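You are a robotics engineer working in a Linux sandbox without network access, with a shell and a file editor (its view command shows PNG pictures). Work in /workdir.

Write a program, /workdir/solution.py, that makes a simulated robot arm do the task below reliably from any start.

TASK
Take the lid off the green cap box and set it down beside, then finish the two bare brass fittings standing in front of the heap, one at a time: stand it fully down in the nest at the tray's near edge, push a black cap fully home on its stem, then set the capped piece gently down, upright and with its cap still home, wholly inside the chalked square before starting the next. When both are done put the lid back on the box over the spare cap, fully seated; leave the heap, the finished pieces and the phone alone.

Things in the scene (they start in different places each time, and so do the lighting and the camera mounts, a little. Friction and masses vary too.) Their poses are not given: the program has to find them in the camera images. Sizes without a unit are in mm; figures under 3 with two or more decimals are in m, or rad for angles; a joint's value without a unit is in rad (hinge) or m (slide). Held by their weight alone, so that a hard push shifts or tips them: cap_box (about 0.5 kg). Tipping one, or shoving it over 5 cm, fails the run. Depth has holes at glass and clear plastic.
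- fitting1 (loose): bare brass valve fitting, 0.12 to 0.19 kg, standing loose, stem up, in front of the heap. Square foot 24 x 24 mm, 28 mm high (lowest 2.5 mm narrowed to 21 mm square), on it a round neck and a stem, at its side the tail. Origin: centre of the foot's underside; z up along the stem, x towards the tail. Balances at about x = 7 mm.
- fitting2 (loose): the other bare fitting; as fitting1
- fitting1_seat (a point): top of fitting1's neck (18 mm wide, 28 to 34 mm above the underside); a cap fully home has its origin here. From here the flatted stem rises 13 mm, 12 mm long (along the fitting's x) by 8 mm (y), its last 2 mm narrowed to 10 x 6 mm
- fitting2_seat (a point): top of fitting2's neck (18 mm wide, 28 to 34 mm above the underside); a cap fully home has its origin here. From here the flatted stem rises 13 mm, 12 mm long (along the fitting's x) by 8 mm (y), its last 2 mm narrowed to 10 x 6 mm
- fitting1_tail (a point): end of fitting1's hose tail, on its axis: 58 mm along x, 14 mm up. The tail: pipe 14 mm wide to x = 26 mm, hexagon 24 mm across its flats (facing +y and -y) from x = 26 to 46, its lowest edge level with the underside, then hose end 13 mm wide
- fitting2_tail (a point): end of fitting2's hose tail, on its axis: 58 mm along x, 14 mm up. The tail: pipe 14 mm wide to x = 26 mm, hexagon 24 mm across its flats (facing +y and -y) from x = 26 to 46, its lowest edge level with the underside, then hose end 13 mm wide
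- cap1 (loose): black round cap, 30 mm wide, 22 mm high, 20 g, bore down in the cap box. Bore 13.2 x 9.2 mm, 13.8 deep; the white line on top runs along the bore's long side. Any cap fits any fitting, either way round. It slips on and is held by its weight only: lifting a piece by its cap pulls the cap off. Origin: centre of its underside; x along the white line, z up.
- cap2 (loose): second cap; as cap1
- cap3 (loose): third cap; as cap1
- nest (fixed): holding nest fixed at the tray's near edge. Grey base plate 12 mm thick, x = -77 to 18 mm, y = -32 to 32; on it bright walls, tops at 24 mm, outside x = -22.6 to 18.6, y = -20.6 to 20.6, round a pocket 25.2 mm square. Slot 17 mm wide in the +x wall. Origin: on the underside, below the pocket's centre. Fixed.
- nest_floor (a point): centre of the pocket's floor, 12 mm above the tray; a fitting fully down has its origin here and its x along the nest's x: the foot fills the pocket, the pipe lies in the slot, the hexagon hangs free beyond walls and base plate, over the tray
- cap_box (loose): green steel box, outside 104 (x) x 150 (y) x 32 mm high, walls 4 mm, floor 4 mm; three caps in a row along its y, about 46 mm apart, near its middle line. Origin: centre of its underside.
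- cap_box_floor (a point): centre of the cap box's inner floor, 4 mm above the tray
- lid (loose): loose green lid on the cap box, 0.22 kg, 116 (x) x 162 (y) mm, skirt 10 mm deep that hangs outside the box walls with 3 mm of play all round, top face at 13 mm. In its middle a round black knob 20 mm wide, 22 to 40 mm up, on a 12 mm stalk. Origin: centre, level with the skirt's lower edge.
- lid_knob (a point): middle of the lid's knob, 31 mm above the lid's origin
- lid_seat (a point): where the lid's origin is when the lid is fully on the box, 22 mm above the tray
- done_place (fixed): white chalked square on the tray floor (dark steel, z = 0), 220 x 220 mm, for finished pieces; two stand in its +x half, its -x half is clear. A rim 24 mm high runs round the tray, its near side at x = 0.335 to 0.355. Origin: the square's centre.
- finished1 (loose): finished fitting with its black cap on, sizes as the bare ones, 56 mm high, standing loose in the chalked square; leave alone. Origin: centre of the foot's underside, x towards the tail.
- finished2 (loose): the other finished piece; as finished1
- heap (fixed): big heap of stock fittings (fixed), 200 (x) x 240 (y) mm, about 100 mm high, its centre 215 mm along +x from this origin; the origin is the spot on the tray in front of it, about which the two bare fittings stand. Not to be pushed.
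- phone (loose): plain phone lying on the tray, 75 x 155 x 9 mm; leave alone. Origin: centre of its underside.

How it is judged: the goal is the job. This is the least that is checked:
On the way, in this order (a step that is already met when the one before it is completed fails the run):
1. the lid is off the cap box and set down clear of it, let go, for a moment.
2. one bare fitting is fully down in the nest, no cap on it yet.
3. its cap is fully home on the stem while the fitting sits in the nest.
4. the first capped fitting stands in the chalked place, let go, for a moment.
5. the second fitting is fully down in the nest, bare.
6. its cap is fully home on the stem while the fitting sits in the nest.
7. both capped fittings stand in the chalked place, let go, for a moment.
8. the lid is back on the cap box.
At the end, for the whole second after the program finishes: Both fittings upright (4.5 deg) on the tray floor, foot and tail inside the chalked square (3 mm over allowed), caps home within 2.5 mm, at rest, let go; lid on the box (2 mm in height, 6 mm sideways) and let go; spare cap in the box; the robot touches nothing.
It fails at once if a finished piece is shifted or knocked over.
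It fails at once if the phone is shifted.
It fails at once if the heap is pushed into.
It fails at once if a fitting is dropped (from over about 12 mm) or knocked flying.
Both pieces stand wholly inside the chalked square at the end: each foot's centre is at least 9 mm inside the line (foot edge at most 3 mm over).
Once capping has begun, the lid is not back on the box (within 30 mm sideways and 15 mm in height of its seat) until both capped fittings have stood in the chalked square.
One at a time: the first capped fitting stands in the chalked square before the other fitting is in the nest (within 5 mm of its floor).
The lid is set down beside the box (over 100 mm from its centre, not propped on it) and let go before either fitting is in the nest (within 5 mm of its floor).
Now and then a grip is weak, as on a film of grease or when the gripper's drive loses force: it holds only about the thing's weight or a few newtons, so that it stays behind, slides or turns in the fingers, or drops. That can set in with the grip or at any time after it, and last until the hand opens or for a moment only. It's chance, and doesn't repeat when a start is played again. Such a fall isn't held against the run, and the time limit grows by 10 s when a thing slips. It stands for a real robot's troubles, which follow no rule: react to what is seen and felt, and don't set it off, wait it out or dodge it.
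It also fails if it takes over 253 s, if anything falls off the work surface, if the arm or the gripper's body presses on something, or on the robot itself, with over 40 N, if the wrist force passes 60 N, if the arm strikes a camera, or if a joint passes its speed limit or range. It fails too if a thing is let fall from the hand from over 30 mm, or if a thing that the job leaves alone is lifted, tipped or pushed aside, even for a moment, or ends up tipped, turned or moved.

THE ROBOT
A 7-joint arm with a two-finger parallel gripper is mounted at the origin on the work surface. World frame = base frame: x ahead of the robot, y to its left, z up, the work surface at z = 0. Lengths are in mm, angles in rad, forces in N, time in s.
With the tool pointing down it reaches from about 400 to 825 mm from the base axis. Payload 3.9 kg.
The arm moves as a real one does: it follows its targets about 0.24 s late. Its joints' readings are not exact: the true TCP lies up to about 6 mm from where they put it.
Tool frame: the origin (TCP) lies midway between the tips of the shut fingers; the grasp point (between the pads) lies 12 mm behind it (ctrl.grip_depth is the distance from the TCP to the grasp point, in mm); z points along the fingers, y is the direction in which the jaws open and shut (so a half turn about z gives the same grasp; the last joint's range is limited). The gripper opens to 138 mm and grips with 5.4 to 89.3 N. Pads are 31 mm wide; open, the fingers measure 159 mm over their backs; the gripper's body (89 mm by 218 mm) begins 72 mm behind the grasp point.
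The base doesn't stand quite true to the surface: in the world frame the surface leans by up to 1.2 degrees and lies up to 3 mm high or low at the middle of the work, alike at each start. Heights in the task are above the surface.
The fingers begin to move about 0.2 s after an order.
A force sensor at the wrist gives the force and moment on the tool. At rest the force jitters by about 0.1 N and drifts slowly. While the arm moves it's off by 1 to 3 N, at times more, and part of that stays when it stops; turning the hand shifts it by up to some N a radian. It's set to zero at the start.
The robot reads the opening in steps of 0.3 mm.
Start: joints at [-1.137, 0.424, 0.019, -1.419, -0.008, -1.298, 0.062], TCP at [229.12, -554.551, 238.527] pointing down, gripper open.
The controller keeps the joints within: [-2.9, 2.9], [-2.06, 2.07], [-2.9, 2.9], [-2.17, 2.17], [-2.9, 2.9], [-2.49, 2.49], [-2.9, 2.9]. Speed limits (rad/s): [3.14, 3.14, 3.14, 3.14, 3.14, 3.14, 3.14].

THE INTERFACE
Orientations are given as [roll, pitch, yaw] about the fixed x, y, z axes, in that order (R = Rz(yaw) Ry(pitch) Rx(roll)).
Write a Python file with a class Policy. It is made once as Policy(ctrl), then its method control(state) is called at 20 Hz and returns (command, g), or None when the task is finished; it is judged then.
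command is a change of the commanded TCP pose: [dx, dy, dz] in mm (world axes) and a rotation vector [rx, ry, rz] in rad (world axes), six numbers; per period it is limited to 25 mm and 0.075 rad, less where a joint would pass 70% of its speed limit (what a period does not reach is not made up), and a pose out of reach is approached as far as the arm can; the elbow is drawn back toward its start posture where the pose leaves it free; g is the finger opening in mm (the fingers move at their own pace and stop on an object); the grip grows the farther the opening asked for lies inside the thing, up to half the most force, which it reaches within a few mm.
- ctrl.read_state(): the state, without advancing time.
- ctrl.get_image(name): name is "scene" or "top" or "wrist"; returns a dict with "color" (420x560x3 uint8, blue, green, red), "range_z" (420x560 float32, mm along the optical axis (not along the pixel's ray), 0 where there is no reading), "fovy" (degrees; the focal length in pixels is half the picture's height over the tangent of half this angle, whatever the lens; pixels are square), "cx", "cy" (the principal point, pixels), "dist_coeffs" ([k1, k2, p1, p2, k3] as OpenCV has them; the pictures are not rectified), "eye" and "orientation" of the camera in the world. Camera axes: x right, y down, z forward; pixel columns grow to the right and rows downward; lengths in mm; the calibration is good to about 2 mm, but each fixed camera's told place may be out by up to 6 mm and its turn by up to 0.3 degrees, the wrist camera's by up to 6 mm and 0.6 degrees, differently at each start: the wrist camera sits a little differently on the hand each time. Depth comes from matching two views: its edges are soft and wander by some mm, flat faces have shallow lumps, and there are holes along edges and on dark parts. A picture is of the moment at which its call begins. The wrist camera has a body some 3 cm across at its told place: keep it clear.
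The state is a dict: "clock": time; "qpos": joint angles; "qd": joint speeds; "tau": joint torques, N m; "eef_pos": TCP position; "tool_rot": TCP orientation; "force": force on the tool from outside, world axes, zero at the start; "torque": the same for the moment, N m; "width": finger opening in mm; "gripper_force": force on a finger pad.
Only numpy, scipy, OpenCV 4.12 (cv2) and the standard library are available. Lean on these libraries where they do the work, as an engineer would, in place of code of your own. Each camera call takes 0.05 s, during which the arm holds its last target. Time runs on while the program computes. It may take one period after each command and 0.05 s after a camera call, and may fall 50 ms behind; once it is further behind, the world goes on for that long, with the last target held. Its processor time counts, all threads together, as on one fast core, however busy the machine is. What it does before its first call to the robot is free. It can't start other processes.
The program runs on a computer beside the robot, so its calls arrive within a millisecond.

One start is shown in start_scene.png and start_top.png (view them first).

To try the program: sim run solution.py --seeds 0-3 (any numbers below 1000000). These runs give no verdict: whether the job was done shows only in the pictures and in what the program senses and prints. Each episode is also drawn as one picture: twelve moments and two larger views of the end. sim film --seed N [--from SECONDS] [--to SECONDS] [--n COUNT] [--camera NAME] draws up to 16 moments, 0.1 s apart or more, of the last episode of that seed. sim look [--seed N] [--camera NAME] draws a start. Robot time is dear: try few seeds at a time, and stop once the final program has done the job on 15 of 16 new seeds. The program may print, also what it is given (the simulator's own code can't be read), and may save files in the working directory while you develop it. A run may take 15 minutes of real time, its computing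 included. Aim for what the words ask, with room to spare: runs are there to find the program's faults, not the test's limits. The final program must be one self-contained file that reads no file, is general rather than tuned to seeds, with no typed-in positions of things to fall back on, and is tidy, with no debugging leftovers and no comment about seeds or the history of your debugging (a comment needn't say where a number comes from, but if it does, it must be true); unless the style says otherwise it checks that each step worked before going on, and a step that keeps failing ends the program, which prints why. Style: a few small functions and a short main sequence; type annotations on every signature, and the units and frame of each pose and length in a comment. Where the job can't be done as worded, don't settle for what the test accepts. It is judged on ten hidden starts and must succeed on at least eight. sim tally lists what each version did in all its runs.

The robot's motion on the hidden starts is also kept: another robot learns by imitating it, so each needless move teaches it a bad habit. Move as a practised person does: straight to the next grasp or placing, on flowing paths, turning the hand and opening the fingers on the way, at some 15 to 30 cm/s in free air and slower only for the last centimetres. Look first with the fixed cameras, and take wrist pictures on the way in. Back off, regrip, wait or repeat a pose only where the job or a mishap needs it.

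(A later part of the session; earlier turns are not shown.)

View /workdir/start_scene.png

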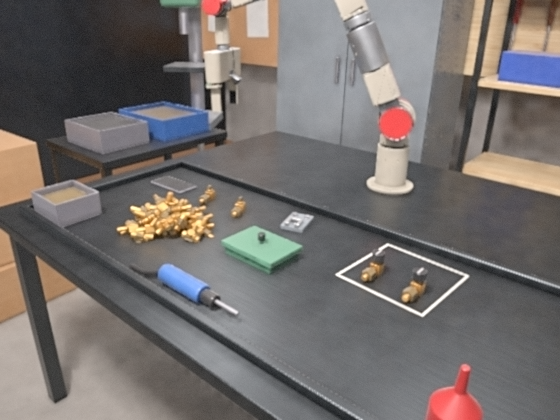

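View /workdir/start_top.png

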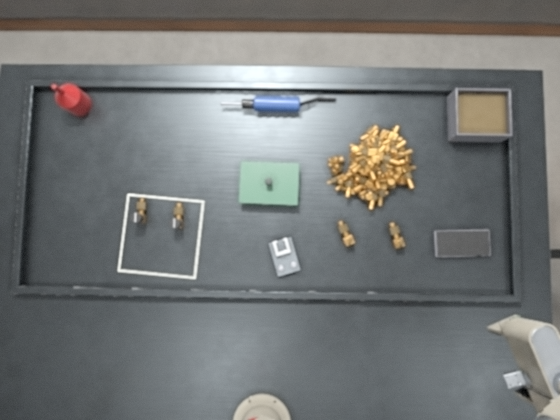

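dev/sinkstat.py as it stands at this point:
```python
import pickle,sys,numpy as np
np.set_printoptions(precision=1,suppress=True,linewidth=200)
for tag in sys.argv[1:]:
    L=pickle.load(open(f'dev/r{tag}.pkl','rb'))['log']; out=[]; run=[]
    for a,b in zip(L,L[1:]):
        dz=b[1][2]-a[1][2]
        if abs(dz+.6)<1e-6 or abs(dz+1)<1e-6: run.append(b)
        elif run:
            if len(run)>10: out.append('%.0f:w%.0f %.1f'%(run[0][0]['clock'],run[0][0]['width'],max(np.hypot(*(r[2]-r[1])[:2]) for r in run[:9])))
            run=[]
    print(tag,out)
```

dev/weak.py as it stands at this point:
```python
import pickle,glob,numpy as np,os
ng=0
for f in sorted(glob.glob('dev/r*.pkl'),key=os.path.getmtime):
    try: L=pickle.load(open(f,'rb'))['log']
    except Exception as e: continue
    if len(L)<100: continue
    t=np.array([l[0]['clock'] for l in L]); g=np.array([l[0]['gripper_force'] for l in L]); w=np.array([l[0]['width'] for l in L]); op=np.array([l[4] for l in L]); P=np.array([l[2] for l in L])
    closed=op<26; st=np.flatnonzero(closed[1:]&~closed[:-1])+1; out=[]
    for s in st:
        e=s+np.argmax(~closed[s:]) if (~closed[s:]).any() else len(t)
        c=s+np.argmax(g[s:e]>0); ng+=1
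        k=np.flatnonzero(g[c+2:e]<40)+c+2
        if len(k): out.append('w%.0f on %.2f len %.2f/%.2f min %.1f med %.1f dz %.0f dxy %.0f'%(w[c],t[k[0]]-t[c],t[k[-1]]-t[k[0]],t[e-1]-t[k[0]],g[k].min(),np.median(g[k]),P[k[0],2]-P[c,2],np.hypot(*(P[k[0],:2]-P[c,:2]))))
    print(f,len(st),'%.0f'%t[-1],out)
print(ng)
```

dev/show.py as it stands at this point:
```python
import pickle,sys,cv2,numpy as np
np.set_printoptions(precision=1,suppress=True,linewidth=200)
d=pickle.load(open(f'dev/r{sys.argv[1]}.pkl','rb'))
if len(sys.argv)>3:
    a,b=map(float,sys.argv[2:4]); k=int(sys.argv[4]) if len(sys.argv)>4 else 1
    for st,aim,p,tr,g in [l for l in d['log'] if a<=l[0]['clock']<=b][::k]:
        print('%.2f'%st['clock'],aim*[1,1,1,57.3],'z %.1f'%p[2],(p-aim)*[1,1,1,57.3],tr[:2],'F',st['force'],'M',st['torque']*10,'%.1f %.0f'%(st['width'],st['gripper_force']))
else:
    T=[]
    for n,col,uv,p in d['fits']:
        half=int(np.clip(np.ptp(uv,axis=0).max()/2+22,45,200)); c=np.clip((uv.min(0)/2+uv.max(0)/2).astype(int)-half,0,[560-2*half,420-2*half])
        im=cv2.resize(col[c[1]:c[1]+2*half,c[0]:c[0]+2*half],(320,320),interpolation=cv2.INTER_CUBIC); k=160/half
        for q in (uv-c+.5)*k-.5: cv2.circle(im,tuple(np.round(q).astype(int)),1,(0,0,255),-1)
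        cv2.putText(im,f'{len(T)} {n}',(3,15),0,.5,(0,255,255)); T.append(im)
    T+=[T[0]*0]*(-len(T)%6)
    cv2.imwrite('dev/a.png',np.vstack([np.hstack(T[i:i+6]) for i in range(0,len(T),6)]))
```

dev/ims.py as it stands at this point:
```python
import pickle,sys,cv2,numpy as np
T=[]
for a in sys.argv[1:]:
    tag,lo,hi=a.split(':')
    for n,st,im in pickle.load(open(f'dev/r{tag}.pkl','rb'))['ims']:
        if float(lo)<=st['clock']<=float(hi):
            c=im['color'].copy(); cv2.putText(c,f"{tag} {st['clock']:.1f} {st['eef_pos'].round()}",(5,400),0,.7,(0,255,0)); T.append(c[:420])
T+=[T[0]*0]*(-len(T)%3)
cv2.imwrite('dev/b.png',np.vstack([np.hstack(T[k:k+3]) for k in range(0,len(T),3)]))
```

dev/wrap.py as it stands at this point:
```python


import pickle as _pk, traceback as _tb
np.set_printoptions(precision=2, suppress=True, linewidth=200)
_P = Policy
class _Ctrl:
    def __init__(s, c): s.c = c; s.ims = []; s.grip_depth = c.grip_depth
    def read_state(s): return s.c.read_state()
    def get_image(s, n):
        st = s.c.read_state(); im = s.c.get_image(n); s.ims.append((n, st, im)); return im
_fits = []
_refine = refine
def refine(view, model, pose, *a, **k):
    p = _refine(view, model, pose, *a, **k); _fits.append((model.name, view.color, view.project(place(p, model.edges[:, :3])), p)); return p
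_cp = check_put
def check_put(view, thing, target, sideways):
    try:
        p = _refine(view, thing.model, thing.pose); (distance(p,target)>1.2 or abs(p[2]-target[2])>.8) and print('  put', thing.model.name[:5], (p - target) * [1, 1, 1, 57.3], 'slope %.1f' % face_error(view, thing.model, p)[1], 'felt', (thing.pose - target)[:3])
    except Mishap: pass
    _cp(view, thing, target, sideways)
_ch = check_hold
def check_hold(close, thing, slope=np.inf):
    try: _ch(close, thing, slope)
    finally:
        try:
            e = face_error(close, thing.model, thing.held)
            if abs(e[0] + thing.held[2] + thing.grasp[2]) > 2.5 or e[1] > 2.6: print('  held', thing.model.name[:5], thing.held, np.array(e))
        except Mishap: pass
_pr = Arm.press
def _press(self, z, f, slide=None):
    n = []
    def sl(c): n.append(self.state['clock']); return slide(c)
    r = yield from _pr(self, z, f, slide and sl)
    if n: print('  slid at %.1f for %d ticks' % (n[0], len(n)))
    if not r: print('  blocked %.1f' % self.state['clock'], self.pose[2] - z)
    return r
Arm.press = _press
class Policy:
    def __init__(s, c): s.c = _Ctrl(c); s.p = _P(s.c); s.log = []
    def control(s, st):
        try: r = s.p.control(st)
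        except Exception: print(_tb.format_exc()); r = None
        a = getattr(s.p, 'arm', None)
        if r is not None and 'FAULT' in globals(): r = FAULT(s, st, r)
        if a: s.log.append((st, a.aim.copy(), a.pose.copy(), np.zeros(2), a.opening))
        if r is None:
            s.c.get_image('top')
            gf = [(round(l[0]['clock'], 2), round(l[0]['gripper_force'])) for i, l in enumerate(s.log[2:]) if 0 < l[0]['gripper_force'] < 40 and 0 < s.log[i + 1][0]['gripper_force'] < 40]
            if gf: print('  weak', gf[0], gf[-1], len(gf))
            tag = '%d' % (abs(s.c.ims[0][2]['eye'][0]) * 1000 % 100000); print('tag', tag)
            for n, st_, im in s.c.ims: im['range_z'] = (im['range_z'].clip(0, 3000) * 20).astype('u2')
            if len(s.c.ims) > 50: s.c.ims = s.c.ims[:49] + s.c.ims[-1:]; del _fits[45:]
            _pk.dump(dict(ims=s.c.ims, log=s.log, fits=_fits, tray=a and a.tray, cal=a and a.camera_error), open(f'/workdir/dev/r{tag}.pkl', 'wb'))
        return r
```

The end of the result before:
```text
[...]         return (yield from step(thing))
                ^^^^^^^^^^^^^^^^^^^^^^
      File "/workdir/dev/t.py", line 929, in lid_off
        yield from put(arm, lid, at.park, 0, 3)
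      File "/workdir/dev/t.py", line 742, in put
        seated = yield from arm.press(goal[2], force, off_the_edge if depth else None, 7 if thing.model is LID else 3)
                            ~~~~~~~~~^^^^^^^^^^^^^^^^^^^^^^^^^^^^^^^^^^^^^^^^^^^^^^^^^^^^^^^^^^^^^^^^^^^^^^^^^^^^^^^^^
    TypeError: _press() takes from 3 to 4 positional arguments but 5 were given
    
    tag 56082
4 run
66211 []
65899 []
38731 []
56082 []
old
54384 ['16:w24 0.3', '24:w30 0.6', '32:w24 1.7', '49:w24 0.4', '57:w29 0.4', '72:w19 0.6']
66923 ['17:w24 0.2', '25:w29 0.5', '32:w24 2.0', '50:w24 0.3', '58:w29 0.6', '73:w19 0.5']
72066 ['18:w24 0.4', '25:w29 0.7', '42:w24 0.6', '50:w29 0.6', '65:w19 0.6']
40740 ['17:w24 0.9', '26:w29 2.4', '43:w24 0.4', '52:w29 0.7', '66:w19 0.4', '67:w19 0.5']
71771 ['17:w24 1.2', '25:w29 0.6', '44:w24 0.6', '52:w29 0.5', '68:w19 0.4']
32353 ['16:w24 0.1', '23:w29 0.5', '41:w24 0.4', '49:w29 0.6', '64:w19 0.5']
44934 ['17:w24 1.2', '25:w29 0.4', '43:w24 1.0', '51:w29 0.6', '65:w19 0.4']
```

```bash
cd /workdir && sed -i 's/def _press(self, z, f, slide=None):/def _press(self, z, f, slide=None, reach=0):/; s/slide and sl)/slide and sl, reach)/' dev/wrap.py
cat solution.py dev/wrap.py > dev/t.py; sim run dev/t.py --seeds 20-23 | grep -v drawn | tee dev/o.txt; python3 dev/sinkstat.py $(grep tag dev/o.txt | awk '{print $2}')
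```

```text
seed 20: ran (83.93 s, 0.12 s of it while the program computed)
  peaks (forces smoothed over 0.04 s; joint_speed as a share of its limit): {'wrist_N': 17.06, 'joint_speed': 0.39}
  printed:
      held cap [-0.27  0.   -2.43  1.47] [ 0.    0.31 -0.  ]
    29.4 s, picking the capped piece: the grip has gone weak
      held cap [-0.34  0.   -3.32  2.36] [-4.71  0.37  0.02]
    51.0 s, trying to cap the fitting: it slides or turns in the fingers
      blocked 55.7 4.793335779195013
    59.7 s, picking the cap: the grip has gone weak
      put cappe [1.12 1.42 0.17 0.36] slope 0.5 felt [1.47 1.63 0.33]
      weak (29.48, 18) (60.42, 1) 26
    tag 66211
seed 21: ran (71.47 s, 0.17 s of it while the program computed)
  peaks (forces smoothed over 0.04 s; joint_speed as a share of its limit): {'wrist_N': 17.21, 'joint_speed': 0.41}
  printed:
      put cappe [-0.77  2.08 -0.48 -0.38] slope 1.0 felt [0.07 0.11 0.03]
      put cap [1.21 0.13 0.32 0.07] slope 0.3 felt [ 0.31 -0.04  0.16]
      put cappe [-0.43  1.38 -0.42 -1.08] slope 0.6 felt [-0.33  1.04 -0.11]
    tag 65899
seed 22: ran (67.67 s, 0.07 s of it while the program computed)
  peaks (forces smoothed over 0.04 s; joint_speed as a share of its limit): {'wrist_N': 16.25, 'joint_speed': 0.36}
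  printed:
      put cappe [ 2.43 -2.29 -0.07  1.25] slope 0.1 felt [ 2.01 -1.28 -0.19]
      put cappe [ 2.24 -1.3   0.09  0.39] slope 0.8 felt [ 1.84 -0.92 -0.03]
      weak (21.67, 6) (21.77, 1) 3
    tag 38731
seed 23: ran (89.44 s, 0.29 s of it while the program computed)
  peaks (forces smoothed over 0.04 s; joint_speed as a share of its limit): {'wrist_N': 16.39, 'joint_speed': 0.4}
  printed:
    5.9 s, picking the lid: the grip has gone weak
      held fitti [ -3.3    0.   -16.85   0.  ] [-5.37  5.29 -0.09]
    18.4 s, trying to nest the fitting: it slides or turns in the fingers
      blocked 22.9 4.366141910362529
      held cappe [-35.96   0.    -5.86   0.  ] [-2.5  15.5   0.39]
    45.8 s, trying to set the piece down: it slides or turns in the fingers
      put cappe [ 0.66  1.22  0.08 -0.92] slope 0.2 felt [ 0.64  0.57 -0.14]
      put cap [ 1.49 -0.23 -0.19 -0.55] slope 0.2 felt [ 0.41 -0.28 -0.33]
      put cappe [ 3.41  1.04 -0.15 -0.36] slope 0.3 felt [ 0.02  0.79 -0.42]
      weak (5.97, 12) (48.35, 12) 77
    tag 56082
4 run
66211 ['17:w24 0.6', '24:w29 1.1', '43:w24 0.4', '66:w29 0.9', '80:w19 0.6']
65899 ['19:w24 0.6', '27:w29 0.5', '45:w24 0.5', '53:w29 0.4', '68:w19 0.6']
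38731 ['16:w24 0.7', '23:w29 0.5', '31:w24 3.0', '42:w24 0.3', '49:w29 0.5', '64:w19 0.5']
56082 ['21:w24 4.8', '30:w24 0.6', '38:w29 0.6', '46:w24 4.6', '64:w24 0.4', '72:w29 0.5', '86:w19 0.5']
```

```bash
cd /workdir && python3 dev/weak.py | tail -5; python3 dev/show.py 66211 47 57 4; python3 dev/show.py 56082 44.5 49.5 3; python3 dev/ims.py 66211:47:52 56082:16:19 56082:44:52
```

View /workdir/dev/b.png

```text
dev/r65899.pkl 8 70 []
dev/r38731.pkl 8 66 ['w29 on 0.80 len 0.15/3.10 min 1.4 med 3.9 dz 35 dxy 6']
dev/r66211.pkl 11 83 ['w24 on 0.20 len 0.25/0.25 min 17.1 med 17.2 dz -0 dxy 0', 'w29 on 1.90 len 0.10/5.30 min 1.3 med 2.0 dz 67 dxy 81', 'w29 on 0.20 len 0.45/0.45 min 1.3 med 1.3 dz -0 dxy 0']
dev/r56082.pkl 11 88 ['w19 on 0.20 len 0.50/0.50 min 10.4 med 10.4 dz 0 dxy 0', 'w24 on 2.55 len 0.05/4.95 min 16.0 med 21.1 dz 32 dxy 241', 'w24 on 2.10 len 2.85/2.85 min 11.7 med 11.7 dz 16 dxy 191']
205
47.08 [639.5  21.1  56.9 -81.4] z 62.5 [-10.2  -1.6   5.6   5.1] [0. 0.] F [-0.1 -0.6 -0.2] M [ 0.2 -0.4 -0.2] 52.0 0
47.27 [640.1  21.5  45.9 -81.4] z 61.7 [-1.9 -0.8 15.8  0.9] [0. 0.] F [ 0.2 -0.6  0.4] M [ 0.2  0.2 -0.1] 52.0 0
47.48 [640.1  21.5  24.5 -81.4] z 52.6 [-1.5 -0.2 28.1 -0. ] [0. 0.] F [-1.7  0.2  0.1] M [ 0.8  2.4 -0. ] 52.0 0
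47.67 [640.1  21.5   4.3 -81.4] z 34.3 [ 3.7  0.1 30.  -0. ] [0. 0.] F [-0.4  1.3  0.1] M [ 0.3  0.4 -0. ] 52.0 0
47.88 [640.1  21.5  -2.9 -81.4] z 12.4 [ 0.3 -0.1 15.3 -0. ] [0. 0.] F [-0.1  0.2 -0.7] M [ 0.4 -0.   0. ] 52.0 0
48.08 [640.1  21.5  -3.  -81.4] z 0.7 [-0.  -0.1  3.6 -0. ] [0. 0.] F [ 0.3  0.2 -1.1] M [0.3 0.3 0. ] 52.0 0
48.27 [640.1  21.5  -3.  -81.4] z -2.6 [-0.  -0.1  0.4 -0. ] [0. 0.] F [ 0.  -0.3 -0.9] M [0.3 0.2 0. ] 52.0 0
48.48 [640.1  21.5  -2.9 -81.4] z -4.6 [-0.5 -0.1 -1.7  0. ] [0. 0.] F [-0.4  0.1  0.5] M [0.3 0.5 0. ] 29.1 45
48.67 [640.1  21.5   3.5 -81.4] z -4.7 [-0.5 -0.1 -8.2  0. ] [0. 0.] F [-1.4  0.8  8.7] M [ 1.9  2.3 -0.1] 29.1 45
48.88 [640.1  21.5  21.3 -81.4] z -3.4 [ -0.7  -0.1 -24.7   0. ] [0. 0.] F [-0.3  0.4 -2.1] M [ 0.4  0.1 -0. ] 29.1 45
49.08 [640.1  21.5  40.2 -81.4] z 11.4 [ -2.6  -0.5 -28.8  -0. ] [0. 0.] F [-0.1  0.3 -0.8] M [ 0.5 -0.4 -0. ] 29.1 45
49.33 [636.1  21.   50.3 -78.7] z 34.8 [  3.5   0.3 -15.5  -2.7] [0. 0.] F [ 0.2  0.2 -0.7] M [ 0.3  0.  -0. ] 29.1 45
49.52 [617.8  18.9  52.5 -66.5] z 47.7 [ 20.9   2.6  -4.9 -12.8] [0. 0.] F [ 0.1 -0.2 -0.2] M [ 0.5  0.4 -0. ] 29.1 45
49.73 [595.5  16.4  54.6 -51.7] z 54.2 [ 32.9   3.6  -0.4 -18.9] [0. 0.] F [ 0.6  0.5 -0.7] M [ 0.4  0.  -0. ] 29.1 45
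49.92 [573.3  13.9  56.6 -36.9] z 57.0 [ 35.3   3.6   0.4 -20.4] [0. 0.] F [ 0.8 -0.8 -1.4] M [0.4 0.3 0. ] 29.1 45
50.12 [551.   11.3  58.7 -22. ] z 59.4 [ 35.9   3.6   0.7 -20.6] [0. 0.] F [ 0.1  0.6 -1. ] M [ 0.5  0.2 -0.1] 29.1 45
50.33 [528.7   8.8  60.7  -7.2] z 61.7 [ 36.1   3.5   1.  -20.5] [0. 0.] F [-0.4 -0.  -0.9] M [ 0.5  0.4 -0.2] 29.1 45
50.52 [506.4   6.3  62.8   7.7] z 63.9 [ 36.3   3.5   1.2 -20.4] [0. 0.] F [-1.4 -1.1 -1.6] M [ 0.3  0.2 -0.1] 28.8 45
50.73 [484.1   3.7  64.8  22.5] z 66.1 [ 36.5   3.6   1.3 -20.2] [0. 0.] F [-0.4  0.5 -0.9] M [ 0.5  0.2 -0.1] 28.8 45
50.92 [463.7   1.4  66.7  36.1] z 68.3 [ 34.8   3.4   1.7 -19. ] [0. 0.] F [-1.6  0.1 -1. ] M [ 0.4  0.2 -0.1] 28.8 45
51.17 [463.7   1.4  68.9  36.1] z 70.9 [ 8.9 -0.1  2.1 -3.9] [0. 0.] F [-1.3  0.2 -0.9] M [ 0.4  1.6 -0. ] 28.8 45
51.38 [464.3   1.5  68.9  35.8] z 72.3 [ 4.4 -0.9  3.4 -0. ] [0. 0.] F [-0.6 -0.5 -0.4] M [ 0.6  0.1 -0. ] 28.8 45
51.58 [475.7   2.8  68.9  28.5] z 71.3 [-9.9 -1.8  2.4  7.3] [0. 0.] F [-0.  -0.7 -0.8] M [0.5 0.1 0.1] 28.8 45
51.77 [497.8   5.2  68.9  14.4] z 69.5 [-29.3  -3.6   0.7  16.5] [0. 0.] F [-1.3 -0.7 -0.7] M [ 0.4  0.6 -0.1] 28.8 45
51.98 [520.6   7.8  68.9  -0.1] z 69.5 [-33.8  -2.9   0.6  19.6] [0. 0.] F [-1.1 -2.  -1. ] M [0.1 0.2 0. ] 28.8 45
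52.17 [543.4  10.3  68.9 -14.6] z 69.4 [-34.6  -2.4   0.5  20.2] [0. 0.] F [-0.4 -1.6 -0.4] M [ 0.5  0.1 -0. ] 28.8 45
52.38 [566.2  12.9  68.9 -29.1] z 69.3 [-34.8  -2.3   0.4  20.2] [0. 0.] F [-1.4 -1.7  1. ] M [ 0.4  0.1 -0.2] 28.8 45
52.58 [588.9  15.4  68.9 -43.6] z 69.2 [-34.8  -2.1   0.3  20.1] [0. 0.] F [-0.2 -0.4 -0.7] M [0.4 0.1 0. ] 28.8 45
52.77 [611.7  17.9  68.9 -58.2] z 69.1 [-34.9  -2.    0.2  20. ] [0. 0.] F [-1.4 -0.2 -0.6] M [ 0.4  0.1 -0.1] 28.8 45
52.98 [632.6  20.3  68.9 -71.5] z 69.0 [-33.   -1.7   0.1  18.7] [0. 0.] F [ 0.2 -0.6 -0.4] M [0.3 0.  0.1] 28.8 45
53.17 [640.1  21.1  68.9 -76.2] z 68.8 [-18.    0.   -0.1   9.9] [0. 0.] F [ 0.  -0.1 -1.3] M [ 0.4  0.1 -0.1] 28.8 45
53.38 [640.2  21.1  68.9 -76.3] z 68.7 [-4.8  1.6 -0.2  2.4] [0. 0.] F [ 0.1  0.7 -1.4] M [ 0.4 -0.2 -0.1] 28.8 45
53.58 [640.2  21.1  67.4 -76.3] z 69.5 [-1.6  0.7  2.1  0.2] [0. 0.] F [-0.4  0.2 -1.2] M [ 0.2  0.2 -0.1] 28.8 45
53.77 [640.2  21.1  60.2 -76.3] z 68.2 [ 0.  -0.4  8.  -0.1] [0. 0.] F [ 0.1  0.4 -0.8] M [ 0.4  0.1 -0.1] 28.8 45
53.98 [640.2  21.1  48.3 -76.3] z 64.8 [ 3.1  0.6 16.5 -0. ] [0. 0.] F [ 0.1 -0.4 -1.1] M [ 0.4  0.2 -0.1] 28.8 45
54.17 [640.2  21.1  36.2 -76.3] z 53.6 [ 1.  -0.  17.4 -0. ] [0. 0.] F [-0.3  0.  -1. ] M [0.2 0.4 0. ] 28.8 45
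54.38 [640.2  21.1  24.1 -76.3] z 41.0 [-0.5 -0.1 16.9 -0. ] [0. 0.] F [ 0.   0.  -0.8] M [0.4 0.3 0. ] 28.8 45
54.58 [640.2  21.1  12.3 -76.3] z 28.7 [ 0.2  0.  16.5 -0. ] [0. 0.] F [-0.   0.2 -0.8] M [ 0.4  0.2 -0.1] 28.8 45
54.77 [640.2  21.1   5.  -76.3] z 16.8 [-0.  -0.  11.8 -0. ] [0. 0.] F [ 0.2  0.1 -0.4] M [0.4 0.2 0. ] 28.8 45
54.98 [640.2  21.1   2.3 -76.3] z 8.0 [-0.1 -0.   5.6 -0. ] [0. 0.] F [ 0.  -0.  -0.9] M [0.4 0.1 0. ] 28.8 45
55.17 [640.2  21.1  -1.7 -76.3] z 3.7 [ 0.1 -0.   5.4  0. ] [0. 0.] F [-0.   0.3 -0.4] M [ 0.5  0.1 -0. ] 28.8 45
55.38 [640.2  21.1  -4.9 -76.3] z 0.3 [0.  0.  5.1 0. ] [0. 0.] F [0.2 0.1 1.3] M [ 0.4  0.7 -0. ] 28.8 45
55.58 [640.2  21.1   5.9 -76.3] z 0.1 [ 0.1 -0.  -5.8  0. ] [0. 0.] F [-1.8  1.3 13.3] M [ 2.5  3.3 -0.1] 28.8 45
55.77 [640.3  21.1   0.1 -76.3] z 0.2 [0. 0. 0. 0.] [0. 0.] F [0.  0.7 8.3] M [ 1.6 -0.3 -0. ] 28.8 45
55.98 [640.3  21.1   0.1 -76.3] z -1.5 [ 0.  -0.  -1.6  0. ] [0. 0.] F [ 2.   0.7 -2.6] M [ 0.4 -1.3  0.1] 34.7 0
56.17 [640.3  21.1   5.1 -76.3] z -2.6 [-1.6 -0.2 -7.7 -0. ] [0. 0.] F [-0.2 -0.  -0.5] M [0.4 0.  0.1] 51.8 0
56.38 [640.3  21.1  27.6 -76.3] z 0.5 [ -0.2  -0.  -27.1   0. ] [0. 0.] F [ 0.4  0.4 -1.2] M [ 0.5 -0.4 -0.1] 52.0 0
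56.58 [640.3  21.1  55.1 -76.3] z 16.8 [ -5.6  -0.5 -38.3  -0. ] [0. 0.] F [-0.6  0.  -0.9] M [ 0.3  0.3 -0. ] 52.0 0
56.77 [640.3  21.1  82.5 -76.3] z 44.5 [ -0.5  -0.  -38.1   0. ] [0. 0.] F [-0.6  0.4 -1.4] M [ 0.4 -0.1  0. ] 52.0 0
56.98 [637.3  33.4 112.5 -76.3] z 72.1 [  3.2 -12.2 -40.4  -0. ] [0. 0.] F [ 0.1 -0.  -0.9] M [ 0.3  0.1 -0.1] 52.0 0
44.50 [497.2 103.2  38.2 -11.6] z 44.1 [ 10.3 -52.4   5.9  -3.2] [0. 0.] F [ 0.5  0.4 -1.1] M [ 0.1 -0.6  0.3] 23.7 45
44.65 [493.4 132.7  36.1  -9.9] z 44.6 [ 12.  -54.5   8.4  -3.5] [0. 0.] F [-0.7  1.4 -2.4] M [-0.1 -0.6  0.3] 23.7 45
44.80 [489.7 162.1  34.1  -8.2] z 43.7 [ 11.1 -54.7   9.7  -3.5] [0. 0.] F [ 1.5  0.9 -2.5] M [ 0.3 -0.7  0.2] 23.7 45
44.95 [486.  191.5  32.   -6.5] z 40.4 [  7.1 -56.    8.4  -3.5] [0. 0.] F [-0.7  0.4 -3.8] M [ 0.4 -0.1  0.3] 23.7 45
45.10 [482.2 221.   29.9  -4.8] z 38.3 [  6.6 -56.5   8.4  -3.5] [0. 0.] F [-1.3  0.5 -3.9] M [ 0.2 -0.4  0.3] 23.7 45
45.25 [478.5 250.4  27.8  -3.1] z 36.4 [  8.2 -55.8   8.5  -3.5] [0. 0.] F [-0.5  0.5 -1.2] M [ 0.4 -0.2  0.5] 24.0 25
45.40 [474.7 279.9  25.8  -1.4] z 34.8 [  7.7 -56.7   9.   -3.4] [0. 0.] F [ 1.1 -0.2 -0.1] M [-0.5 -0.2  0.4] 24.0 12
45.55 [471.  309.3  23.7   0.3] z 32.7 [  7.4 -57.    9.   -3.4] [0. 0.] F [-2.2  0.   0.3] M [-0.4  0.   0.4] 24.0 12
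45.70 [467.7 335.5  21.9   1.8] z 30.7 [  7.1 -53.8   8.8  -3.2] [0. 0.] F [-1.   0.1  0.5] M [-0.5  0.3  0.3] 24.0 12
45.90 [467.7 335.5  29.6   1.8] z 25.5 [  2.7 -14.7  -4.1  -0.9] [0. 0.] F [-0.6  1.8 -2.1] M [0.4 0.2 0.4] 24.0 12
46.05 [467.7 335.5  29.6   1.8] z 27.9 [-2.1  1.4 -1.7  0.3] [0. 0.] F [-2.6  3.7 -2.1] M [3.6 2.6 0.2] 24.0 12
46.20 [467.7 335.5  27.8   1.8] z 29.0 [-0.1  0.4  1.2  0. ] [0. 0.] F [-0.9  1.5 -1.6] M [0.8 0.6 0.3] 24.0 12
46.35 [467.7 335.5  26.    1.8] z 28.7 [ 2.8 -3.6  2.7 -0.6] [0. 0.] F [-0.2  0.1 -0.5] M [-0.3 -0.7  0.2] 24.0 12
46.50 [467.7 335.5  24.2   1.8] z 27.3 [-0.3 -0.8  3.1 -0.2] [0. 0.] F [-1.   0.9 -0.8] M [0.5 0.  0.3] 24.0 12
46.65 [467.7 335.5  22.4   1.8] z 25.5 [-1.1  0.5  3.1 -0.1] [0. 0.] F [-0.4  0.8 -0.6] M [ 0.7 -0.4  0.3] 24.0 12
46.80 [467.7 335.5  20.6   1.8] z 23.9 [-0.   0.4  3.2 -0.1] [0. 0.] F [-0.3  0.8 -0.9] M [1.1 0.  0.1] 24.0 12
46.95 [467.7 335.5  18.8   1.8] z 22.3 [ 0.5  0.1  3.5 -0.1] [0. 0.] F [-0.3  0.7 -0.6] M [ 0.4 -0.5  0.2] 24.0 12
47.10 [467.7 335.5  17.    1.8] z 20.7 [ 0.7  0.4  3.7 -0.1] [0. 0.] F [-0.8  0.4 -0.9] M [ 0.2 -0.4  0.3] 24.0 12
47.25 [467.7 335.5  15.2   1.8] z 19.1 [ 0.7  0.7  3.9 -0. ] [0. 0.] F [-0.2  0.4 -0.9] M [ 0.3 -0.3  0.2] 24.0 12
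47.40 [467.7 335.5  12.6   1.8] z 17.5 [ 1.   0.9  4.9 -0. ] [0. 0.] F [-0.4  0.7 -0.7] M [ 0.4 -0.4  0.2] 24.0 12
47.55 [467.7 335.5   9.6   1.8] z 15.6 [ 1.3  1.   6.  -0. ] [0. 0.] F [-0.4  0.8 -0.9] M [ 0.2 -0.2  0.3] 24.0 12
47.70 [467.7 335.5   7.4   1.8] z 13.3 [ 1.5  1.1  5.9 -0. ] [0. 0.] F [-0.1  0.6  0.8] M [ 1.  -0.5  0.3] 24.0 12
47.85 [467.7 335.5   5.6   1.8] z 10.0 [0.1 0.5 4.4 0. ] [0. 0.] F [-0.4  1.5  0.6] M [ 1.4 -0.2  0.2] 24.0 12
48.00 [467.7 335.5   3.8   1.8] z 7.5 [-0.3  0.1  3.7  0. ] [0. 0.] F [-0.7  1.3  0.6] M [1.6 0.2 0.1] 24.0 12
48.15 [467.4 335.2   5.3   1.8] z 5.3 [0. 0. 0. 0.] [0. 0.] F [-0.5  0.7  0.4] M [1.5 0.2 0.1] 24.0 12
48.30 [467.4 335.2   5.3   1.8] z 3.9 [-0.2 -0.2 -1.4  0. ] [0. 0.] F [-0.4  0.7 -0.6] M [ 1.2 -0.2  0.2] 24.0 12
48.45 [467.4 335.2   5.4   1.8] z 3.9 [-0.4 -0.7 -1.4 -0. ] [0. 0.] F [-0.4  0.5 -0.8] M [0.3 0.  0.2] 39.5 0
48.60 [467.4 335.2  10.3   1.8] z 4.0 [-0.7 -0.7 -6.3 -0. ] [0. 0.] F [-0.4  0.4 -0.7] M [0.4 0.  0.2] 45.6 0
48.75 [467.4 335.2  26.3   1.8] z 4.1 [ -2.   -1.6 -22.2   0. ] [0. 0.] F [-0.5  0.8 -0.7] M [ 0.5 -0.1  0.2] 45.9 0
48.90 [467.4 335.2  47.2   1.8] z 10.1 [ -5.6  -4.5 -37.1   0. ] [0. 0.] F [-1.   1.1 -0.9] M [0.3 0.4 0.3] 45.9 0
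49.05 [467.4 335.2  68.1   1.8] z 29.0 [ -1.3  -1.1 -39.1   0. ] [0. 0.] F [-1.1  0.1 -0.7] M [0.3 0.  0.3] 45.9 0
49.20 [467.4 335.2  88.9   1.8] z 50.4 [  0.1   0.1 -38.6   0. ] [0. 0.] F [-0.8  0.3 -0.4] M [0.5 0.2 0.2] 45.9 0
49.35 [457.9 334.9 107.3   1.8] z 71.5 [  9.8   0.5 -35.7  -0. ] [0. 0.] F [ 0.6  1.4 -1. ] M [0.4 0.  0.2] 45.9 0
49.50 [425.4 334.  120.2   1.8] z 91.6 [ 39.7   1.1 -28.7   0. ] [0. 0.] F [-0.1  1.5 -0.6] M [ 0.5 -1.   0.4] 52.0 0
```

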